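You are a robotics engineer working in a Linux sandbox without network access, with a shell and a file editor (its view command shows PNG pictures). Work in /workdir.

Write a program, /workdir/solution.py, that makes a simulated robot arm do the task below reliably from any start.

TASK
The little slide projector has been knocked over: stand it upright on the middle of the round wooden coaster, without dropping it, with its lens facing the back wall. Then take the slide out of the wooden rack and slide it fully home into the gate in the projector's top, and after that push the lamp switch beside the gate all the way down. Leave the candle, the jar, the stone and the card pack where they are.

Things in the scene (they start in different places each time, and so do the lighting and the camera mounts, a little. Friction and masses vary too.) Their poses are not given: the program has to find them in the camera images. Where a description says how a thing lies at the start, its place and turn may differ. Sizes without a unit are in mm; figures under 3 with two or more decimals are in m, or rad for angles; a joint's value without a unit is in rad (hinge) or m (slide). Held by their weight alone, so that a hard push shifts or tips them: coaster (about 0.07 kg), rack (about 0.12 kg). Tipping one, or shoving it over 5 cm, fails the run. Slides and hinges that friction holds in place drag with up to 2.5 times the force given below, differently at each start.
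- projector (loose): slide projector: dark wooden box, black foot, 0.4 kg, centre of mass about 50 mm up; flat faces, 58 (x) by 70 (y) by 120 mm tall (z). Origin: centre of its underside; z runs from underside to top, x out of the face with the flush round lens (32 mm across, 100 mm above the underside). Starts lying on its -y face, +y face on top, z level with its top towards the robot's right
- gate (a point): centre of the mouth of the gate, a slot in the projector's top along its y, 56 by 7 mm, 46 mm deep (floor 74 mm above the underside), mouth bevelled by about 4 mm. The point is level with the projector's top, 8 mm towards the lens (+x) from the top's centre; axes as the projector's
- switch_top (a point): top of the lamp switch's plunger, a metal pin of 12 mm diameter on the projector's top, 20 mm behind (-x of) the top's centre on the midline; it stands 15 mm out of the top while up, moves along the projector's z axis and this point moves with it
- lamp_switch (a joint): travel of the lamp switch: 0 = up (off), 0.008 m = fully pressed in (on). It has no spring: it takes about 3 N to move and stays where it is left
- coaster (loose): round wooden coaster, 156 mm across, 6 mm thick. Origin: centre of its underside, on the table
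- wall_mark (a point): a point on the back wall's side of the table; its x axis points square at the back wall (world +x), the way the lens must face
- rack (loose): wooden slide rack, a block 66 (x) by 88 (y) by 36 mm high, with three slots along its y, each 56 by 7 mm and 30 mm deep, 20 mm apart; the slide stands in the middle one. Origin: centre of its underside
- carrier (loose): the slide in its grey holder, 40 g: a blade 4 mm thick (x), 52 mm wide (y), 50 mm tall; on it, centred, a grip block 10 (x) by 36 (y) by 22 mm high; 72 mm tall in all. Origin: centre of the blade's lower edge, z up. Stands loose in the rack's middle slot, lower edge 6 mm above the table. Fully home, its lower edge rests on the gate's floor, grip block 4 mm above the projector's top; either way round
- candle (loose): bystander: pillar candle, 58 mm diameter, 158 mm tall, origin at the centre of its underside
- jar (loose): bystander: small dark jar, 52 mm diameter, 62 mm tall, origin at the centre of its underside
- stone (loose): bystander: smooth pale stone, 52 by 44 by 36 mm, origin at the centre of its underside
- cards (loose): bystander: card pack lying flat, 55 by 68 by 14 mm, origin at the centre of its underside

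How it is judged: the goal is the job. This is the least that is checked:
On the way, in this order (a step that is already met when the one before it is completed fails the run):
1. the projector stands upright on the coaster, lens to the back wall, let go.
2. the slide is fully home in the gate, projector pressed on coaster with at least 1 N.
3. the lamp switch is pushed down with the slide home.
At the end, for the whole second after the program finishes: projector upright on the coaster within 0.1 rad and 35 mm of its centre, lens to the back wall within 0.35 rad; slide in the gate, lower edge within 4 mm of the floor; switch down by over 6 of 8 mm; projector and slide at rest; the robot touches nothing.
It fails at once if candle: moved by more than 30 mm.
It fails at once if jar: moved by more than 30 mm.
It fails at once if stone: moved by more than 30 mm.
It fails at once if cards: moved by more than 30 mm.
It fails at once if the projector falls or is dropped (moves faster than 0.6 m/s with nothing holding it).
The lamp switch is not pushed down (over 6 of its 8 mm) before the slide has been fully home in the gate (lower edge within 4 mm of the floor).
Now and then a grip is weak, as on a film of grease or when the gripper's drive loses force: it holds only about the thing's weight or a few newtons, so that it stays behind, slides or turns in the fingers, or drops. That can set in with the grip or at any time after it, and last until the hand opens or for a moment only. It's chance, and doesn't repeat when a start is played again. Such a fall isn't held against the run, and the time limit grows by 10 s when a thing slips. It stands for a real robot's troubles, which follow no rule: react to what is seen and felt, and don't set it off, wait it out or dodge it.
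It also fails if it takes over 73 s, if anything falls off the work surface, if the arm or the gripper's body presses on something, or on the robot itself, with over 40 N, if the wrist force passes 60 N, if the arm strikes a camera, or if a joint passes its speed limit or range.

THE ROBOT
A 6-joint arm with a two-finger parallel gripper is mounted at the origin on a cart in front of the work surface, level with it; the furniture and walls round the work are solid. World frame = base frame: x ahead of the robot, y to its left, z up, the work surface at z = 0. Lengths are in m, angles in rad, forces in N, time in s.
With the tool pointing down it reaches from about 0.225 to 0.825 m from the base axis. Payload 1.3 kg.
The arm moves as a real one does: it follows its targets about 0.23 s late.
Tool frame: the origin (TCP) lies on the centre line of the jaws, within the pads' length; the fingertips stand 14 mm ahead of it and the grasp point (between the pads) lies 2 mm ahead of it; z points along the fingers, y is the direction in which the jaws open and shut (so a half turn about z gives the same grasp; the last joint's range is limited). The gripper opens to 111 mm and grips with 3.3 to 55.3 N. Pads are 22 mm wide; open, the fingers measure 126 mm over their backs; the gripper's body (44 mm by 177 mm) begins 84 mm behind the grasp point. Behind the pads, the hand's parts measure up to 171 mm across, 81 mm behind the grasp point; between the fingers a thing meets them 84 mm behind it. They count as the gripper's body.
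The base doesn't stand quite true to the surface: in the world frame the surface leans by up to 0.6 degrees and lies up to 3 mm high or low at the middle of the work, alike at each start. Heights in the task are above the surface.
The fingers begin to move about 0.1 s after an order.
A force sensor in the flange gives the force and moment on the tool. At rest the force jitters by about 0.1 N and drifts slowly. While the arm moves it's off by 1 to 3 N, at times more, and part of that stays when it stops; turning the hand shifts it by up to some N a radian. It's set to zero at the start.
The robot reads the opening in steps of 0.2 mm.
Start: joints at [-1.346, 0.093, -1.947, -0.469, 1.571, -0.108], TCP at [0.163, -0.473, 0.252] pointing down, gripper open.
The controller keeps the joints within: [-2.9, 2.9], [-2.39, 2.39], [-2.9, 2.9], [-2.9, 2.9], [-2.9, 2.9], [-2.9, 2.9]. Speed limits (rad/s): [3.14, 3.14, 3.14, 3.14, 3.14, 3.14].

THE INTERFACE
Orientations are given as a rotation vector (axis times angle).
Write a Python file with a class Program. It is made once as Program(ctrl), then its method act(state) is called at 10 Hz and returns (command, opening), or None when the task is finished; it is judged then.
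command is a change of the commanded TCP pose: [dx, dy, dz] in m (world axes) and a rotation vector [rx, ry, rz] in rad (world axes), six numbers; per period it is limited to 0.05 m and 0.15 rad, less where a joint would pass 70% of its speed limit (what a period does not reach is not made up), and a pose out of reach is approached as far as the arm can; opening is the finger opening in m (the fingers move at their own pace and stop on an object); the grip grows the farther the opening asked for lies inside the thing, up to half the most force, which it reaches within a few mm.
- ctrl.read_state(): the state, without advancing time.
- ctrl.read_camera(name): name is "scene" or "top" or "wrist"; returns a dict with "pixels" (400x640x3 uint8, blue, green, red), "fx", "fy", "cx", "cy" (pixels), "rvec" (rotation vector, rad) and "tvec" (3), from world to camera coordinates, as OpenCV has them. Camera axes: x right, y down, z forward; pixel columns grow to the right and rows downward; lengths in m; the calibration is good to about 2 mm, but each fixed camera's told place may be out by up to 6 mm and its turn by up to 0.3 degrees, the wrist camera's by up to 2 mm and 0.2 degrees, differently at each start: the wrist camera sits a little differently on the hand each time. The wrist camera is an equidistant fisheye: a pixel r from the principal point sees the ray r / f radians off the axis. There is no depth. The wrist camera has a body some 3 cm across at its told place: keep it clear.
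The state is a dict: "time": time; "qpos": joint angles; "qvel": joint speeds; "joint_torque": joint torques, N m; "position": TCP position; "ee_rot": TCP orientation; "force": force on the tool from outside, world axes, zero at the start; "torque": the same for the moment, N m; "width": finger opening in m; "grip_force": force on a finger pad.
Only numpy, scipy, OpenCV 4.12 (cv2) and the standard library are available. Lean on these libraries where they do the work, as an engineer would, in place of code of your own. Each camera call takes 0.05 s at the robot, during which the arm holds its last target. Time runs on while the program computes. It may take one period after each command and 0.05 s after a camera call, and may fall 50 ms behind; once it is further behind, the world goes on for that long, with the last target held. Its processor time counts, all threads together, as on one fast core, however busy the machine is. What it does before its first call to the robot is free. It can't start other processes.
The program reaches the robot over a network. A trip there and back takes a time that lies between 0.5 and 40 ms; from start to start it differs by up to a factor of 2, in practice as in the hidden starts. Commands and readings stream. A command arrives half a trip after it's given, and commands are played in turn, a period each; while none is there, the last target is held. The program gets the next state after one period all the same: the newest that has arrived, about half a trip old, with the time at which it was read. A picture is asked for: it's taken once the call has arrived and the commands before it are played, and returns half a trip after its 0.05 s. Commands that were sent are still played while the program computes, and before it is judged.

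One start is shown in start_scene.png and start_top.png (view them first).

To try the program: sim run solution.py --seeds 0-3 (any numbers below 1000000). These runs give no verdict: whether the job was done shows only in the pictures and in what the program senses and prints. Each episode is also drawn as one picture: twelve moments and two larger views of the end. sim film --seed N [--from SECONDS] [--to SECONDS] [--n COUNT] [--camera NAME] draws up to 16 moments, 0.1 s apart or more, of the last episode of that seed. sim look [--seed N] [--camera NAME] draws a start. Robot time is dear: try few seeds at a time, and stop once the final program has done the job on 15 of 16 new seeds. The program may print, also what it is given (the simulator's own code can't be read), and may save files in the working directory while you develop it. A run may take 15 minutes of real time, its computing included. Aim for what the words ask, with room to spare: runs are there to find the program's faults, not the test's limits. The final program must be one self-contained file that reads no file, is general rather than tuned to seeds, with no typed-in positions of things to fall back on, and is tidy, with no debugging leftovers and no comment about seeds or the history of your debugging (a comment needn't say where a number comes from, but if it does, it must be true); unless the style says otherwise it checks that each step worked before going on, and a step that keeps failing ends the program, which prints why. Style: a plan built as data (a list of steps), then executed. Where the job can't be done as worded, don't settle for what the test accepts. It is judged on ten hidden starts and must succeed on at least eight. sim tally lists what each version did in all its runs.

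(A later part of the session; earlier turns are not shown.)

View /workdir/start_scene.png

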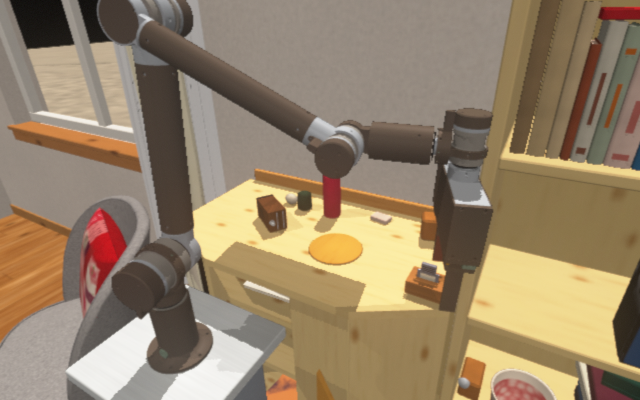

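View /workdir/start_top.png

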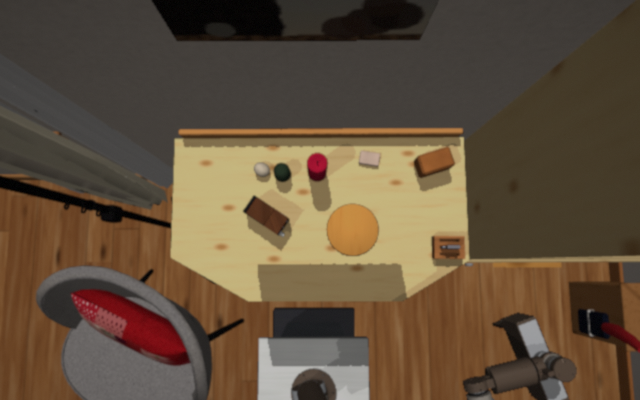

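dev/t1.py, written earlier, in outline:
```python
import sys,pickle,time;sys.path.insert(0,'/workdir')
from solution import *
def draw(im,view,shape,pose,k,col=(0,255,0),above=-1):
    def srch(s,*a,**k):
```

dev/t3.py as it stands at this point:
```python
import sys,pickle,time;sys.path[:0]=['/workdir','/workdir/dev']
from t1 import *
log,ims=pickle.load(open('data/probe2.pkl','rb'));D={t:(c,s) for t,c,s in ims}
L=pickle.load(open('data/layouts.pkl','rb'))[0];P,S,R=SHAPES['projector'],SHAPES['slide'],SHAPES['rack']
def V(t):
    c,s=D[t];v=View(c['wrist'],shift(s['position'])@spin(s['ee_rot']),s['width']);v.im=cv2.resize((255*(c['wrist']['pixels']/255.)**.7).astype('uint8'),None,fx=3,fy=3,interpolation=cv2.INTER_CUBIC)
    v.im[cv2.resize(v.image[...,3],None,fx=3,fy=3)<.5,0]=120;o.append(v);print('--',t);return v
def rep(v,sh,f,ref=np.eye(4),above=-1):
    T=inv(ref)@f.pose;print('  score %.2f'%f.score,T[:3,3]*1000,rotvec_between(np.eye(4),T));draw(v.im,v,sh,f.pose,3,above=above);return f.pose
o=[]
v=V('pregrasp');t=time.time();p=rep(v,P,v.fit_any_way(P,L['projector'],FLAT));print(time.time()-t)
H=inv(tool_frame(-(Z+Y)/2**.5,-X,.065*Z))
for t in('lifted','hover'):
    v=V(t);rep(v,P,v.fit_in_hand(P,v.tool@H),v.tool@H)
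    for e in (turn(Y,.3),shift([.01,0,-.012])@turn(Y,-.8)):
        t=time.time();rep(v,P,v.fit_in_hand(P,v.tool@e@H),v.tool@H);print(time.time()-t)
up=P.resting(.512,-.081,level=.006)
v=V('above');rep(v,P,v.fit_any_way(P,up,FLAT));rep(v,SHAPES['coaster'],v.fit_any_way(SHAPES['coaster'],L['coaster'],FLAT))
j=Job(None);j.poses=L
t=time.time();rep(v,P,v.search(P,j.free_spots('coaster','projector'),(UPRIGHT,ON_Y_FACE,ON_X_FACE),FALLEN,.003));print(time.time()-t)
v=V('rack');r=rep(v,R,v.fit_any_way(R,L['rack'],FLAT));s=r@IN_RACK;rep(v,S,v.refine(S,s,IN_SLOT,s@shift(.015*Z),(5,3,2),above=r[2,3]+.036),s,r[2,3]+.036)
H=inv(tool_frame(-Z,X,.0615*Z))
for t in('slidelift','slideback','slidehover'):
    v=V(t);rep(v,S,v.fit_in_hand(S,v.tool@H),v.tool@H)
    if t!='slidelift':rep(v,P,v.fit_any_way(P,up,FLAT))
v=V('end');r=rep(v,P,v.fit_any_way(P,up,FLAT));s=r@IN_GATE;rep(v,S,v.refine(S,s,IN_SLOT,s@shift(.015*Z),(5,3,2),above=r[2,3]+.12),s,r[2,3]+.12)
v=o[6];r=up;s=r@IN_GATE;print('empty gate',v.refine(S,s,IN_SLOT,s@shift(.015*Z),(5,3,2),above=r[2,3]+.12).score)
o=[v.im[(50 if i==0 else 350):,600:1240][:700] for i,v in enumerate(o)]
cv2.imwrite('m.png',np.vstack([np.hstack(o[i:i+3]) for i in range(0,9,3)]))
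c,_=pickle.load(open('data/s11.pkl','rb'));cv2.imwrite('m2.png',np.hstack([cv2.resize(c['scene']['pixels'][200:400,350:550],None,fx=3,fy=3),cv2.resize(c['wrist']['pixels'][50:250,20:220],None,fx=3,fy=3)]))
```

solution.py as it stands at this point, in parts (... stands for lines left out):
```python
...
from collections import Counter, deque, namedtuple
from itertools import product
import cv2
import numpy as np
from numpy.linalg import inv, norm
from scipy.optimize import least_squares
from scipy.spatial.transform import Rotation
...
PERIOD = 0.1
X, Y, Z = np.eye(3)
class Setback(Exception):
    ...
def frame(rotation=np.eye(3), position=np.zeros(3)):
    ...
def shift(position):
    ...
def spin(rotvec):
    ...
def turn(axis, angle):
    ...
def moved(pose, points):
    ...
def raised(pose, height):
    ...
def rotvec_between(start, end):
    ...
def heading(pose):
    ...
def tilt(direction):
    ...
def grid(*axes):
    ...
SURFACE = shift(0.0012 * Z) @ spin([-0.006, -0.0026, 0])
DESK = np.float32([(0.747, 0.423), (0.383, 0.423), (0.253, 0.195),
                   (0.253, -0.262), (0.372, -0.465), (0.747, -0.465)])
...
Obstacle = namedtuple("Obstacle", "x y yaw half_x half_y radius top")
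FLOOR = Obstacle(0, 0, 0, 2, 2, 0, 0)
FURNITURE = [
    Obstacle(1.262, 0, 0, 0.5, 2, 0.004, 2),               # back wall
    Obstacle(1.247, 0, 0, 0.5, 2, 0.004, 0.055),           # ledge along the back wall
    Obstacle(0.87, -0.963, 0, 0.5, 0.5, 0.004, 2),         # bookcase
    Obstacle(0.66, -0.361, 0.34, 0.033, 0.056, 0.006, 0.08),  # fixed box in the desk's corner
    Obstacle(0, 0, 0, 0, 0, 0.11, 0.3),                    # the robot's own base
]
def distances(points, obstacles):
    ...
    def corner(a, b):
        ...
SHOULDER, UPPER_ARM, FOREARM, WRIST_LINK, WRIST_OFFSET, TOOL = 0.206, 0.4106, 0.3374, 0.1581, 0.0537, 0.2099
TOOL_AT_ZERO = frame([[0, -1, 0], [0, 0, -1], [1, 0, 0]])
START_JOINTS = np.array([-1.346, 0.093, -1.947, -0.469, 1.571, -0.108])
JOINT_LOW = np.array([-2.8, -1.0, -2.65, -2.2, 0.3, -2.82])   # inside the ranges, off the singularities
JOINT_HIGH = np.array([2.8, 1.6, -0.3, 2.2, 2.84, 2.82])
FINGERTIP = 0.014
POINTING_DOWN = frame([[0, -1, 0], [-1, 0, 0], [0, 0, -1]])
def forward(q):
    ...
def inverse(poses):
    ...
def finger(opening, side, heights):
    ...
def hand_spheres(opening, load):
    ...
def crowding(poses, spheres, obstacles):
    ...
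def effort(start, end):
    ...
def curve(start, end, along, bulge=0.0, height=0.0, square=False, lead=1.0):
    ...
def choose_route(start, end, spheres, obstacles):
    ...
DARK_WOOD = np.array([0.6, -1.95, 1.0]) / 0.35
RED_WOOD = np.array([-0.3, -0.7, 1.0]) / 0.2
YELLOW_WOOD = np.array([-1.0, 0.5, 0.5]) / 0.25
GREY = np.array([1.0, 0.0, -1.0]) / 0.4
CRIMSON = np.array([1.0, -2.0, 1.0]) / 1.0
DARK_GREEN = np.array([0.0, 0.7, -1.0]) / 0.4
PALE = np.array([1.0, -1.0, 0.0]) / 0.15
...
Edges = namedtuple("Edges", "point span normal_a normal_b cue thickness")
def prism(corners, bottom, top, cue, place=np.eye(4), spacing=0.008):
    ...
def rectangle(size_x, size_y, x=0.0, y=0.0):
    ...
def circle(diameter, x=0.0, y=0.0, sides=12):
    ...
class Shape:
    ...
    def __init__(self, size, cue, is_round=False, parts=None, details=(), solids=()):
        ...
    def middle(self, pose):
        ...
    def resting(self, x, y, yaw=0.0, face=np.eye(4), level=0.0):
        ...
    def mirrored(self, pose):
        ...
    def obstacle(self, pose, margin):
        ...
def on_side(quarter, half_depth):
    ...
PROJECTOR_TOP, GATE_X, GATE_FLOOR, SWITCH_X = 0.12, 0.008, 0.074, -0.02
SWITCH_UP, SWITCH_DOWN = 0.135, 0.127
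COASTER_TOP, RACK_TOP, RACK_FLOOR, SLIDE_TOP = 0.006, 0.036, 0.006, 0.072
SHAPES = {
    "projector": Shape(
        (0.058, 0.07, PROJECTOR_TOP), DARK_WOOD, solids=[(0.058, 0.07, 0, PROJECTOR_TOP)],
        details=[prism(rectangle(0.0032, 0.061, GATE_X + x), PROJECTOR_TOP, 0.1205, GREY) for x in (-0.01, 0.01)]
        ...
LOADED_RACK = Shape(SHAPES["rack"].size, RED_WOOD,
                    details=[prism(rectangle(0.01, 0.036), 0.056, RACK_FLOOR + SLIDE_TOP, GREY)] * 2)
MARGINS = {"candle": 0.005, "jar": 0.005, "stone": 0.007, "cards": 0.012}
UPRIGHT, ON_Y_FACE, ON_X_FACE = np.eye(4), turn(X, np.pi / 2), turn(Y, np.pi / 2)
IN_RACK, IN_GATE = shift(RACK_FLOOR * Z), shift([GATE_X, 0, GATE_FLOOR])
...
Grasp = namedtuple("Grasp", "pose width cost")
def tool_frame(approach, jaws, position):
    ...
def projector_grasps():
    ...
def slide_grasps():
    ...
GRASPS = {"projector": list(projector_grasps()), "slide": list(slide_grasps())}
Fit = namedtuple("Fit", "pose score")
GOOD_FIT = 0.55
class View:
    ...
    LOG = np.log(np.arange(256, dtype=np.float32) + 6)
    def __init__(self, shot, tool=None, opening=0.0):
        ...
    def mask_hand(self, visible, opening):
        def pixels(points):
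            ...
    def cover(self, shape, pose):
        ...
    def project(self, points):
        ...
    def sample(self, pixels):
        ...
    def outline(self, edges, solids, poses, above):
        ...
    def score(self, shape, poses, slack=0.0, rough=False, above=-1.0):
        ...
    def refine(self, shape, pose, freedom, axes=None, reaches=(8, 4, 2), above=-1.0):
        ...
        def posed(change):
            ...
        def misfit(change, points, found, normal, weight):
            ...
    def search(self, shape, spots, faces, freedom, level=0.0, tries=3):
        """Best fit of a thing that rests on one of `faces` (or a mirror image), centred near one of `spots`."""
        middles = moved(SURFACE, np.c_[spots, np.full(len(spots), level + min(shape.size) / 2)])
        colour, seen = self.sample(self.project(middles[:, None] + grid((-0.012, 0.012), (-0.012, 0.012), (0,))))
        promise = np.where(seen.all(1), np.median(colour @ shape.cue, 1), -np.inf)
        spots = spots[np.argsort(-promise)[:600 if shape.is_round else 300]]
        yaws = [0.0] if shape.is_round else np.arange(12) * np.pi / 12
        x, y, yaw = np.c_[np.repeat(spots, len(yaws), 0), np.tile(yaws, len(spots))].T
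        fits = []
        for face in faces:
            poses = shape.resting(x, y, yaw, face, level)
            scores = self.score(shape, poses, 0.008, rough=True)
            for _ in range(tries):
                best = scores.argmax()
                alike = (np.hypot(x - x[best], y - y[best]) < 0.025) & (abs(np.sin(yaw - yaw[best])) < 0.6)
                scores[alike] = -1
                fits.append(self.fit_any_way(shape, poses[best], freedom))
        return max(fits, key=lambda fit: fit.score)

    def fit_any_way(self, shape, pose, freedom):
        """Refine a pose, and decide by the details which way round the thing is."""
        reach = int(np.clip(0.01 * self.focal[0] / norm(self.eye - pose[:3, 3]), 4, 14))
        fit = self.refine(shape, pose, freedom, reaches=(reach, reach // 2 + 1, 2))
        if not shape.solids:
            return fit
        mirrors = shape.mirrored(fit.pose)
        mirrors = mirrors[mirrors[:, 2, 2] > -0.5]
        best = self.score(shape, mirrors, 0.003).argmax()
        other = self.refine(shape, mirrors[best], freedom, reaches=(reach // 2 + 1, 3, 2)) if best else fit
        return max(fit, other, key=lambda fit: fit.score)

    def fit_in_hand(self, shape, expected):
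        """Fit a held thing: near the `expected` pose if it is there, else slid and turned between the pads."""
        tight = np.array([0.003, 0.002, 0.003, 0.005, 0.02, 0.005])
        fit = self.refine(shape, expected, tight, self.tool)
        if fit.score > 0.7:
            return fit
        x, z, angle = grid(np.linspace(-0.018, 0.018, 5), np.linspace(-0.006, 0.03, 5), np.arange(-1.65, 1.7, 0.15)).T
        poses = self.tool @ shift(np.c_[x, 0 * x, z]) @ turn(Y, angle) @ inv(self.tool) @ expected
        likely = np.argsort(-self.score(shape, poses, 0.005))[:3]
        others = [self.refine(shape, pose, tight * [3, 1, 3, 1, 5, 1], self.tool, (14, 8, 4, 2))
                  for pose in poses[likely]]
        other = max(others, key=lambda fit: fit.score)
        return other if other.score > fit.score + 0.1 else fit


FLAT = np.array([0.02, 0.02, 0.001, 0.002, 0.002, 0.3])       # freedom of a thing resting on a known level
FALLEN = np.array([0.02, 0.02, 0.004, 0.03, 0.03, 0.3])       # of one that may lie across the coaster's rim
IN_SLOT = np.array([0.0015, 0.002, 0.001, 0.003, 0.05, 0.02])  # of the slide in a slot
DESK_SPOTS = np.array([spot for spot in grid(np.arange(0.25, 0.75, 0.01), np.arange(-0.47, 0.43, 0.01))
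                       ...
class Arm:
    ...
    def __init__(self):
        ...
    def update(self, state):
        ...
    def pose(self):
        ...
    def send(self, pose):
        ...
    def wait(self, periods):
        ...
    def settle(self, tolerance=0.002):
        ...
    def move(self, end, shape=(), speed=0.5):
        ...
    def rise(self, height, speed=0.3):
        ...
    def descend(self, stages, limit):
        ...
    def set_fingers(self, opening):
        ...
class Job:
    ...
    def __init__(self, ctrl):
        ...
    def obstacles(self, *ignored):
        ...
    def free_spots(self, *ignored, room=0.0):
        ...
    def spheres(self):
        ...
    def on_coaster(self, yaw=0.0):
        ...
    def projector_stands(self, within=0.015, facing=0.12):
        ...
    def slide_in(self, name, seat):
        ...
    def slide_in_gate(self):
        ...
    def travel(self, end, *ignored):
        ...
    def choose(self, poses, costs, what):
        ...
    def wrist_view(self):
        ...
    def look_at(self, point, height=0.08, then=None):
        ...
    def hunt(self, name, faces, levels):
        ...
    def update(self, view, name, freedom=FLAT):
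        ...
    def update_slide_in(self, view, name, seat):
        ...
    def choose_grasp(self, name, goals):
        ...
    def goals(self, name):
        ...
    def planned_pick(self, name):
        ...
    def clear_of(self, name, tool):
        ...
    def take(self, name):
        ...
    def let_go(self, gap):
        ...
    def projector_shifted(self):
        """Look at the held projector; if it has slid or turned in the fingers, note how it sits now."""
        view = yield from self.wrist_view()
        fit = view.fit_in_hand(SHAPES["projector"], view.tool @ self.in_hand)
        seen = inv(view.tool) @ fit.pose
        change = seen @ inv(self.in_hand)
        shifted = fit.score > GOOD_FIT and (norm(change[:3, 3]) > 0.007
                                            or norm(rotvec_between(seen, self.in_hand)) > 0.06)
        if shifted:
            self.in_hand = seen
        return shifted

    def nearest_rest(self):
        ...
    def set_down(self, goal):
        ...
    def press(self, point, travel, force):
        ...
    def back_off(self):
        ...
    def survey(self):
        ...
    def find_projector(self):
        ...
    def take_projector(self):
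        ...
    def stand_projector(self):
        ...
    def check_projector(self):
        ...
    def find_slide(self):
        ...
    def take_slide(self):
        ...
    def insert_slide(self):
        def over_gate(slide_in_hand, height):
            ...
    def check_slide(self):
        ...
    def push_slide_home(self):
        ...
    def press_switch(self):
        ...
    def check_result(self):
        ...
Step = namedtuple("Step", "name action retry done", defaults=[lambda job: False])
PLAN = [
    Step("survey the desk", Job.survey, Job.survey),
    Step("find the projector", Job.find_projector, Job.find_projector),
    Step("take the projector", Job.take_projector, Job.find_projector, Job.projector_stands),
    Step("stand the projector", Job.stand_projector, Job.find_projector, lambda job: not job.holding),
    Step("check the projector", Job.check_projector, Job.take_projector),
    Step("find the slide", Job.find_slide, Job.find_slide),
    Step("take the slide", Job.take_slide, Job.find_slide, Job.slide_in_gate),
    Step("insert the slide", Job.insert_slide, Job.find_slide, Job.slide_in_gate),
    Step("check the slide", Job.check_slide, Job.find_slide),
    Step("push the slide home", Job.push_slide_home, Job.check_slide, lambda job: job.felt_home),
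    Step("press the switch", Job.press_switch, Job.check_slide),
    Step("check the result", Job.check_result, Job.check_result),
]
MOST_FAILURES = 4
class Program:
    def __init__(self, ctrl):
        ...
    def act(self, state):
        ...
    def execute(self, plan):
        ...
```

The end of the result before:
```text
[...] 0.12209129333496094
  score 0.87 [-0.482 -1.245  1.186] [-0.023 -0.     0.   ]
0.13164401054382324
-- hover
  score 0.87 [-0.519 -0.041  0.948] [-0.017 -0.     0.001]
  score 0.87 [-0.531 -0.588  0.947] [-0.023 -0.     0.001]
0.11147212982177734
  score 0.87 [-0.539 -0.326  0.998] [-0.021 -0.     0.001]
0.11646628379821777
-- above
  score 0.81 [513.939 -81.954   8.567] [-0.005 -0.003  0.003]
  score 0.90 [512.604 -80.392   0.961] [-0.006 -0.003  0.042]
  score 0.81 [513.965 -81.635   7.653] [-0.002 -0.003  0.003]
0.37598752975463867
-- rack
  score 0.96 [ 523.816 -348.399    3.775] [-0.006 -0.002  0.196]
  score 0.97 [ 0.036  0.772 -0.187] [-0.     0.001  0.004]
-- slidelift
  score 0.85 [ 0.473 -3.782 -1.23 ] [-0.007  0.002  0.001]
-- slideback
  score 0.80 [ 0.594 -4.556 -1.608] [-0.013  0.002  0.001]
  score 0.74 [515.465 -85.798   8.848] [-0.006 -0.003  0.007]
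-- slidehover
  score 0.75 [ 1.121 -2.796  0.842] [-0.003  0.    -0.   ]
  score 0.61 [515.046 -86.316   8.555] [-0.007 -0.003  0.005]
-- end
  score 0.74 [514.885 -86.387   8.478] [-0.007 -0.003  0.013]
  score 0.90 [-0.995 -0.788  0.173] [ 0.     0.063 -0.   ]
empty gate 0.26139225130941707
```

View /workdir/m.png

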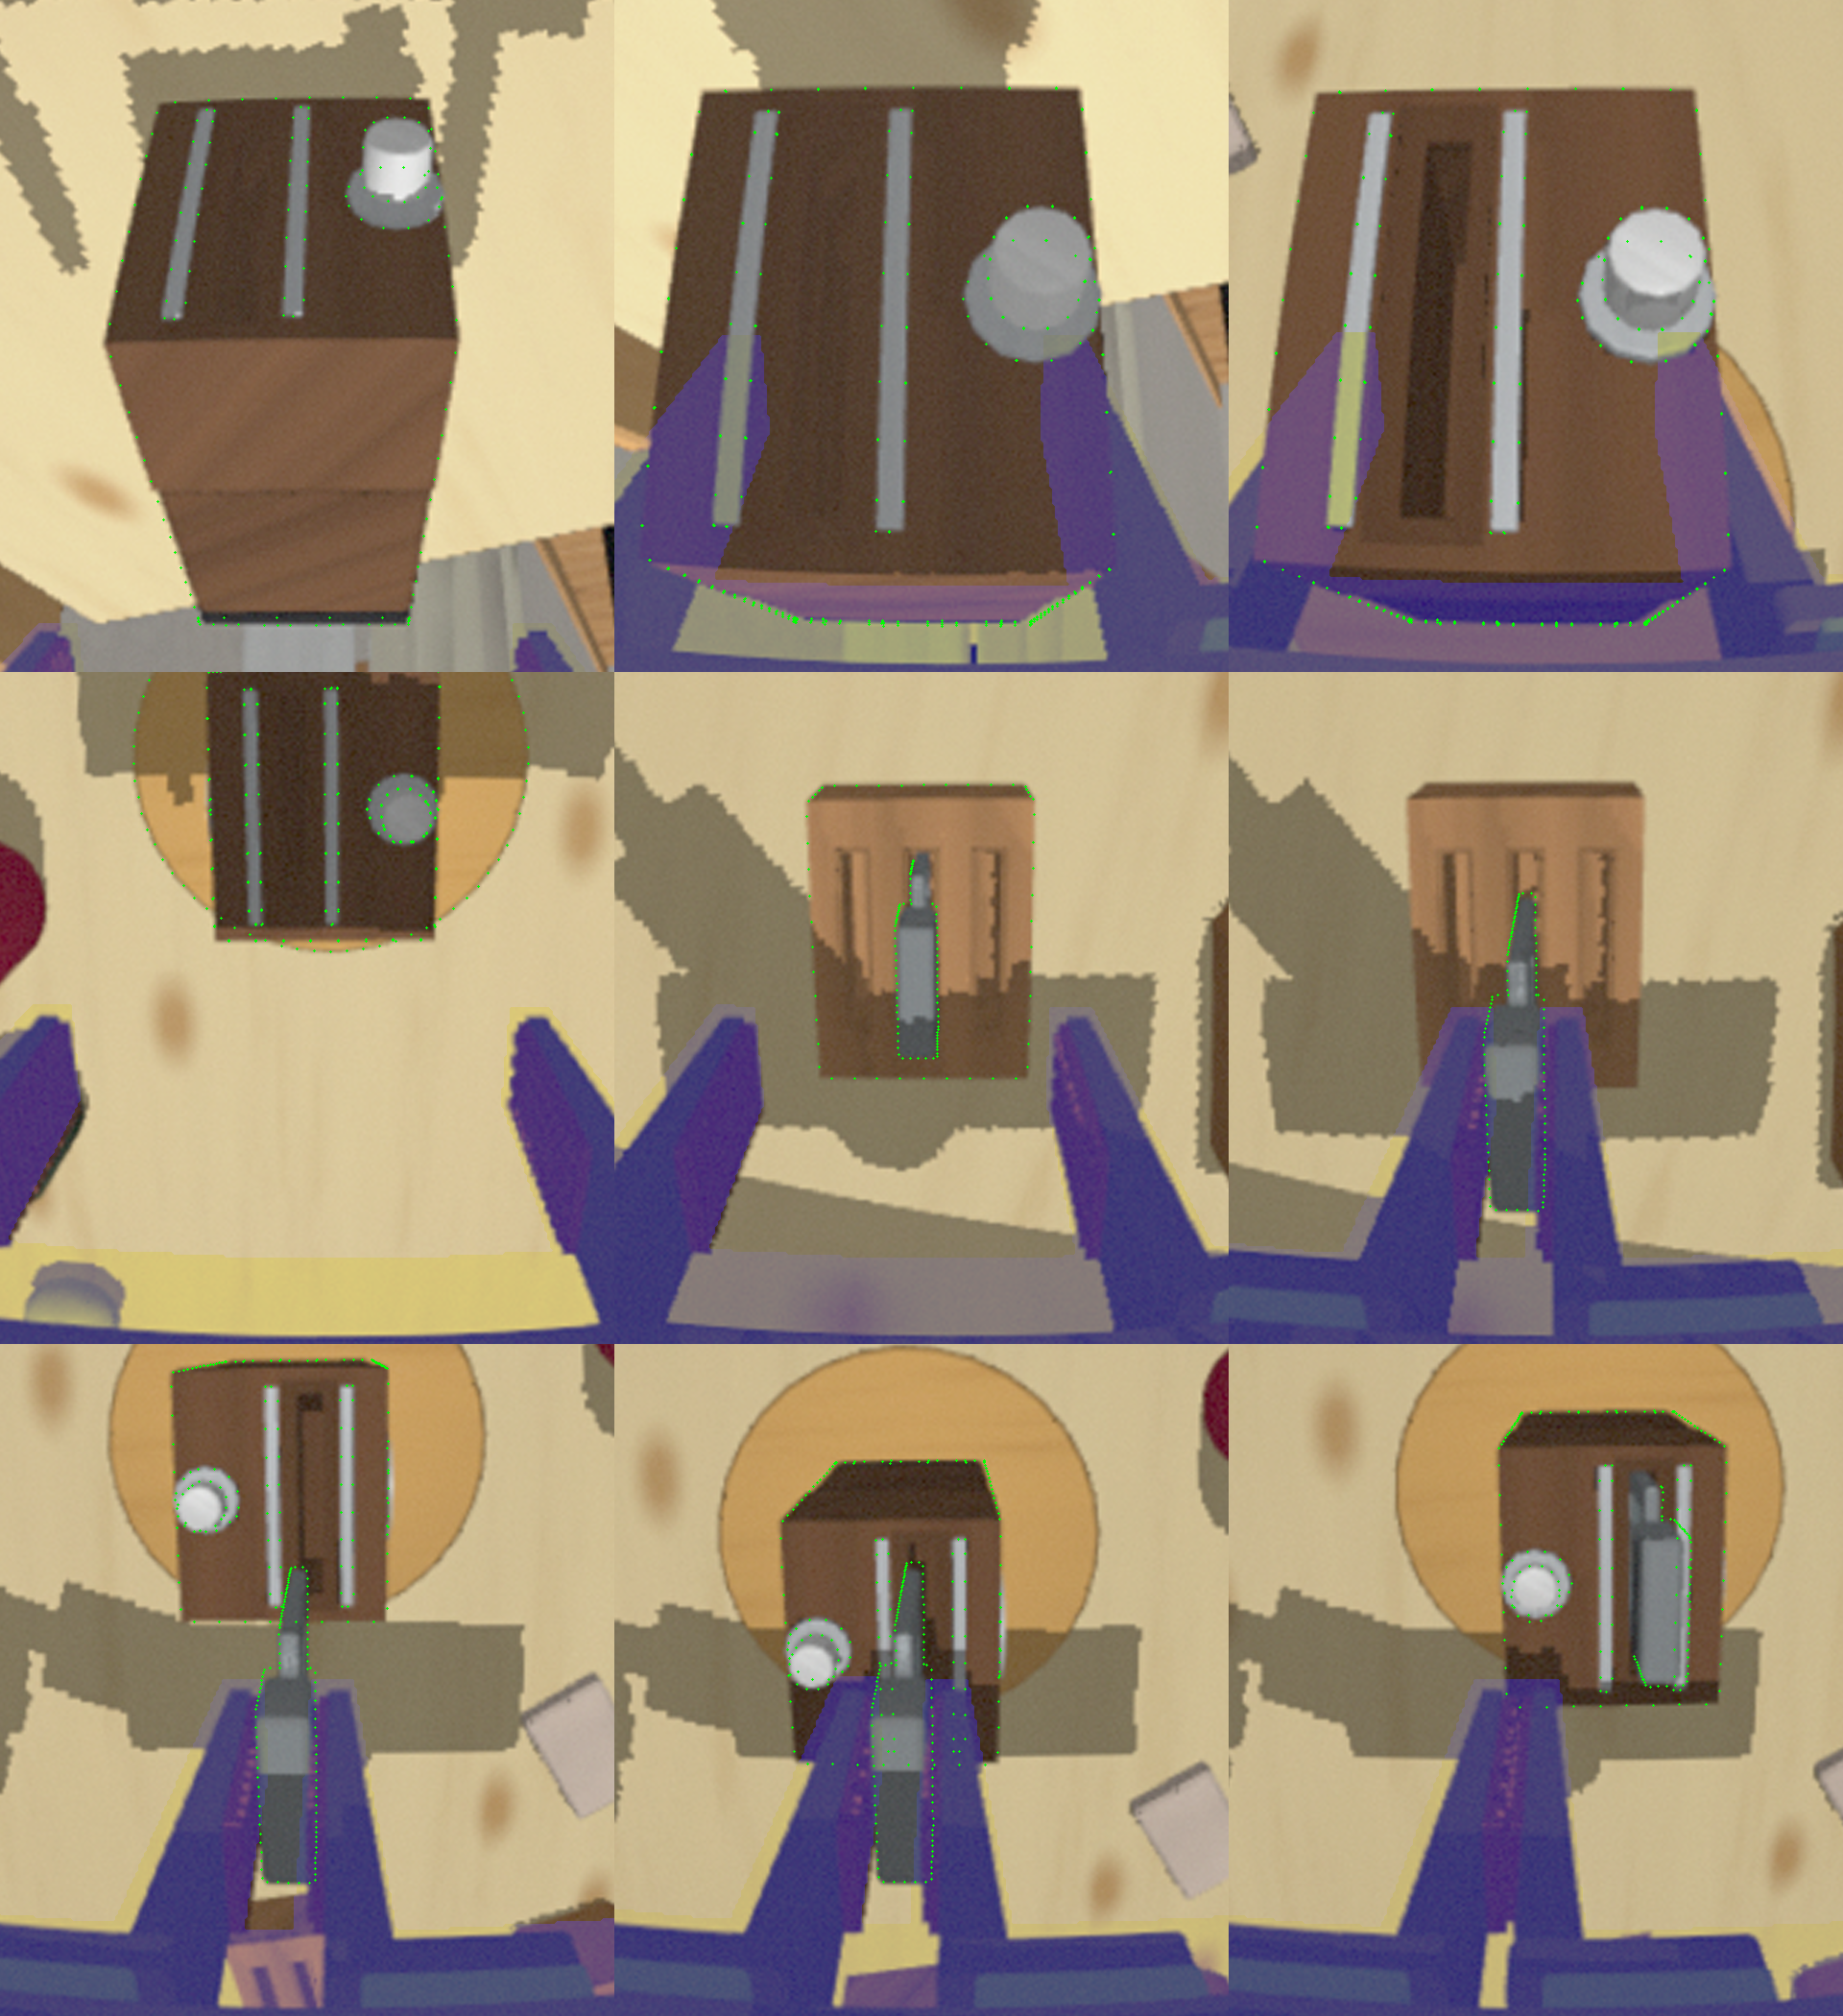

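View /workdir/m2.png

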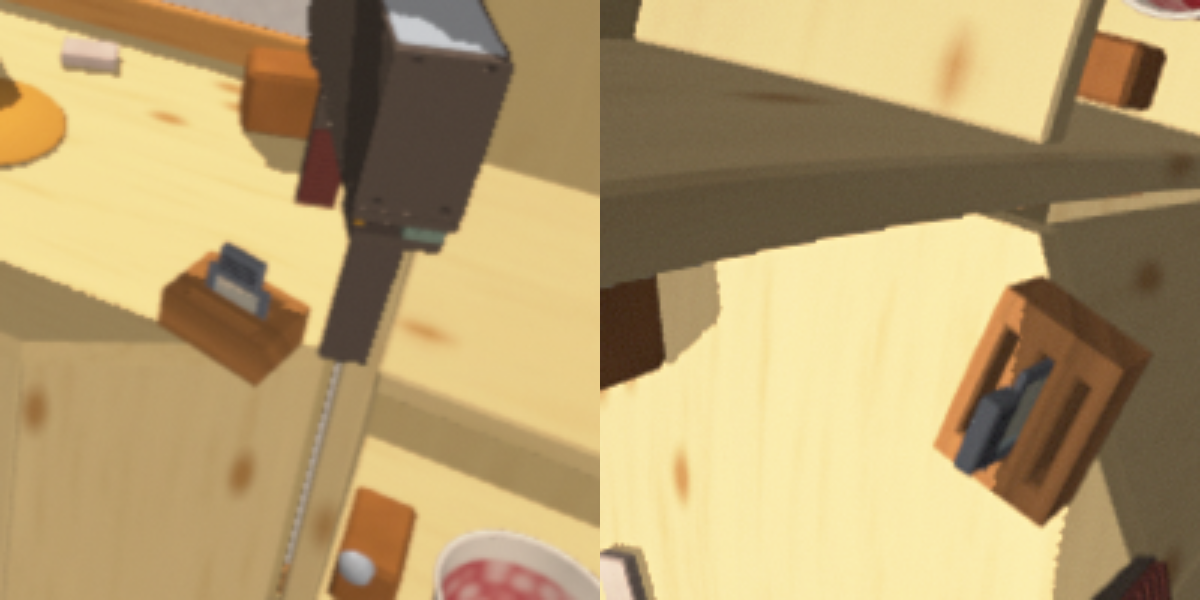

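```bash
cd /workdir; cat > dev/hooks.py <<'E'

import pickle as _pk, os as _os
np.set_printoptions(precision=1,suppress=True,linewidth=170)
_S={'n':0,'id':None,'job':None}
def _t(): return '%5.1f'%_S['job'].arm.state['time']
_names={id(v):k for k,v in SHAPES.items()};_names[id(LOADED_RACK)]='rack'
_vi=View.__init__
def _init(s,shot,tool=None,opening=0.):
    _vi(s,shot,tool,opening);s.n=_S['n'];_S['n']+=1
    if _S['id'] is None:
        _S['id']='%05x'%(hash(shot['tvec'].tobytes())&0xfffff);_os.makedirs('/workdir/data/r_'+_S['id'],exist_ok=True);print('ID',_S['id'])
    s.f='/workdir/data/r_%s/%02d'%(_S['id'],s.n);s.fits=[];s.depth=0
    _pk.dump((shot,tool,opening),open(s.f+'.pkl','wb'))
View.__init__=_init
def _wrapfit(m):
    old=getattr(View,m)
    def f(s,shape,*a,**k):
        s.depth+=1;r=old(s,shape,*a,**k);s.depth-=1
        if not s.depth:
            n=_names[id(shape)];s.fits.append((n,r.pose,r.score,k.get('above',-1)));_pk.dump(s.fits,open(s.f+'.fit','wb'))
            if s.tool is not None:
                if m=='fit_in_hand':
                    d=inv(a[0])@r.pose;print(_t(),'  v%d hand'%s.n,n,'%.2f'%r.score,d[:3,3]*1000,np.degrees(rotvec_between(np.eye(4),d)))
                else: print(_t(),'  v%d'%s.n,m[:6],n,'%.2f'%r.score,r.pose[:3,3]*1000,'yaw %.1f tilt %.1f'%(np.degrees(heading(r.pose)),np.degrees(tilt(r.pose[:3,2]))))
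        return r
    setattr(View,m,f)
for _m in('search','fit_any_way','fit_in_hand','refine'):_wrapfit(_m)
_d=Arm.descend
def _desc(s,stages,limit):
    r=yield from _d(s,stages,limit)
    if r or len(stages)>2: print(_t(),'  contact',r and round(r*1000,1),'stages',np.array(stages)[:,0]*1000,s.forces[-1]-s.forces[0])
    return r
Arm.descend=_desc
_u=Arm.update
def _upd(s,st):
    if s.held_width and st['grip_force']<20 and s.state['grip_force']>=20: print(_t(),'  GRIP FORCE',st['grip_force'],st['width'])
    _u(s,st)
Arm.update=_upd
_e=Program.execute
def _exec(s,plan):
    _S['job']=s.job;w={}
    def mk(st):
        def a(job):
            print(_t(),st.name);yield from st.action(job)
        return a
    for st in plan:w[st.action]=mk(st)
    for k in list(w):setattr(Job,k.__name__+'_orig',k)
    yield from _e(s,[st._replace(done=(lambda job,st=st:(st.done(job) or print(_t(),st.name)))) for st in plan])
Program.execute=_exec
E
cat > dev/run.sh <<'E'
cd /workdir; cat solution.py dev/hooks.py > dev/dbg.py; sim run dev/dbg.py --seeds $1 | tee -a dev/all.log
E
cat > dev/show.py <<'E'
import sys,pickle,glob,os;sys.path[:0]=['/workdir','/workdir/dev']
from t1 import *
o=[]
for f in sorted(glob.glob(f'/workdir/data/r_{sys.argv[1]}/*.pkl')):
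    n=int(f[-6:-4])
    if len(sys.argv)>2 and str(n) not in sys.argv[2:]:continue
    a=pickle.load(open(f,'rb'));v=View(*a);k=1.5 if len(sys.argv)>2 else 1
    im=cv2.resize((255*(a[0]['pixels']/255.)**.75).astype('uint8'),None,fx=k,fy=k)
    if os.path.exists(f[:-3]+'fit'):
        for nm,p,sc,ab in pickle.load(open(f[:-3]+'fit','rb')):draw(im,v,SHAPES[nm],p,k,(0,255,0) if sc>.55 else (255,0,0),ab)
    o.append(cv2.putText(im,str(n),(5,30),0,1,(255,255,255),2))
c=2 if len(sys.argv)>2 else 3
while len(o)%c:o.append(o[0]*0)
cv2.imwrite('/workdir/m.png',np.vstack([np.hstack(o[i:i+c]) for i in range(0,len(o),c)]))
E
time bash dev/run.sh 0-1
```

```text
seed 0: ran (41.78 s, 0.7 s of it while the program computed)
  peaks (forces smoothed over 0.04 s; joint_speed as a share of its limit): {'wrist_N': 13.85, 'joint_speed': 0.52}
  printed:
      0.0 survey the desk
    ID 23915
      0.0 find the projector
      3.0   v1 fit_an projector 0.69 [579.4 318.1  32.9] yaw 156.0 tilt 89.8
      3.0 take the projector
      6.7   GRIP FORCE 10.016589547740296 0.058011
    7.7 s, take the projector: it slipped out of the fingers
      8.8 find the projector
     10.7   v2 search projector 0.83 [577.5 318.5  29.6] yaw 156.0 tilt 88.4
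     12.0   v3 fit_an projector 0.84 [578.5 319.2  30.3] yaw -24.1 tilt 88.6
     12.0 take the projector
     16.5   v4 hand projector 0.87 [-0.5  4.8 -1.1] [ 0.7 -0.  -0.1]
     16.5 stand the projector
     18.7   v5 hand projector 0.87 [-0.7  8.5 -0.7] [ 1.7 -0.1 -0.1]
     20.2   contact 72.8 stages [77.3 61.3] [-1.7  0.9  5.6]
     21.5 check the projector
     22.8   v6 fit_an projector 0.76 [509.3 -74.    7.8] yaw -0.4 tilt 1.0
     22.8   v6 fit_an coaster 0.77 [511.7 -80.6   1.4] yaw 1.4 tilt 0.4
     22.8 find the slide
     24.5   v7 fit_an rack 0.96 [ 521.4 -346.7    4.3] yaw 11.2 tilt 0.4
     24.5   v7 refine slide 0.99 [ 520.4 -346.8   10.3] yaw 11.2 tilt 0.9
     24.5 take the slide
     29.0 insert the slide
     30.5   v8 fit_an projector 0.75 [511.4 -77.    8. ] yaw -0.1 tilt 1.0
     30.5   v8 hand slide 0.85 [ 1.2 -1.6 -0.7] [-0.3 -0.1  0. ]
     34.4   contact 149.1 stages [199.1 187.1 155.1 142.1] [-2.9  0.3  8.2]
     35.1 check the slide
     35.8   v9 fit_an projector 0.79 [512.2 -77.4   8.3] yaw -0.3 tilt 1.0
     35.8   v9 refine slide 0.61 [518.6 -76.6  82.4] yaw -0.3 tilt 1.1
     35.8 press the switch
     39.3   contact 149.6 stages [161.1 137.1] [-3.8 -0.2  7.3]
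     39.7 check the result
     40.4   v10 fit_an projector 0.86 [514.5 -77.8   8.2] yaw -0.3 tilt 1.0
     40.4   v10 refine slide 0.96 [521.9 -77.5  82.4] yaw -0.4 tilt 1.1
    Done after 40.4 s.
seed 1: ran (31.54 s, 0.26 s of it while the program computed)
  peaks (forces smoothed over 0.04 s; joint_speed as a share of its limit): {'wrist_N': 14.13, 'joint_speed': 0.44}
  printed:
      0.0 survey the desk
    ID c74d2
      0.0 find the projector
      2.8   v1 fit_an projector 0.74 [540.7 291.2  34.1] yaw 32.2 tilt 89.6
      2.8 take the projector
      7.1   v2 hand projector 0.85 [1.7 1.8 0.4] [ 0.1 -0.   0. ]
      7.1 stand the projector
      9.4   v3 hand projector 0.85 [1.5 2.7 0.5] [0.1 0.  0. ]
     11.1   contact 70.4 stages [76.4 60.4] [-1.3  0.9  6.5]
     12.4 check the projector
     14.0   v4 fit_an projector 0.84 [ 522.4 -143.5    8.4] yaw -0.2 tilt 1.2
     14.0   v4 fit_an coaster 0.86 [ 523.9 -146.1    1.1] yaw 7.4 tilt 0.4
     14.0 find the slide
     15.3   v5 fit_an rack 0.96 [ 367.7 -294.6    3.7] yaw 2.4 tilt 0.4
     15.3   v5 refine slide 0.97 [ 368.9 -294.7    9.6] yaw 2.3 tilt 1.3
     15.3 take the slide
     18.3 insert the slide
     20.1   v6 fit_an projector 0.74 [ 523.8 -143.2    8.2] yaw -0.4 tilt 1.1
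     20.1   v6 hand slide 0.82 [ 1.2  0.8 -2.1] [ 0.2  0.  -0. ]
     24.5   contact 149.7 stages [200.8 188.8 156.8 143.8] [-3.1  1.3  8.3]
     25.2 check the slide
     25.8   v7 fit_an projector 0.80 [ 524.7 -143.9    8.6] yaw -0.4 tilt 1.1
     25.8   v7 refine slide 0.85 [ 531.  -142.6   82.7] yaw -0.8 tilt 3.6
     25.8 press the switch
     29.1   contact 150.0 stages [161.4 137.4] [-1.7  0.6  6. ]
     29.5 check the result
     30.2   v8 fit_an projector 0.80 [ 527.2 -144.6    9.2] yaw -0.1 tilt 1.1
     30.2   v8 refine slide 0.83 [ 533.9 -143.4   83.2] yaw -0.6 tilt 3.0
    Done after 30.2 s.
seed 0 drawn, picture: /workdir/pics/film_21_0.png
seed 1 drawn, picture: /workdir/pics/film_21_1.png
2 run

real	1m3.716s
user	0m0.033s
sys	0m0.008s
```

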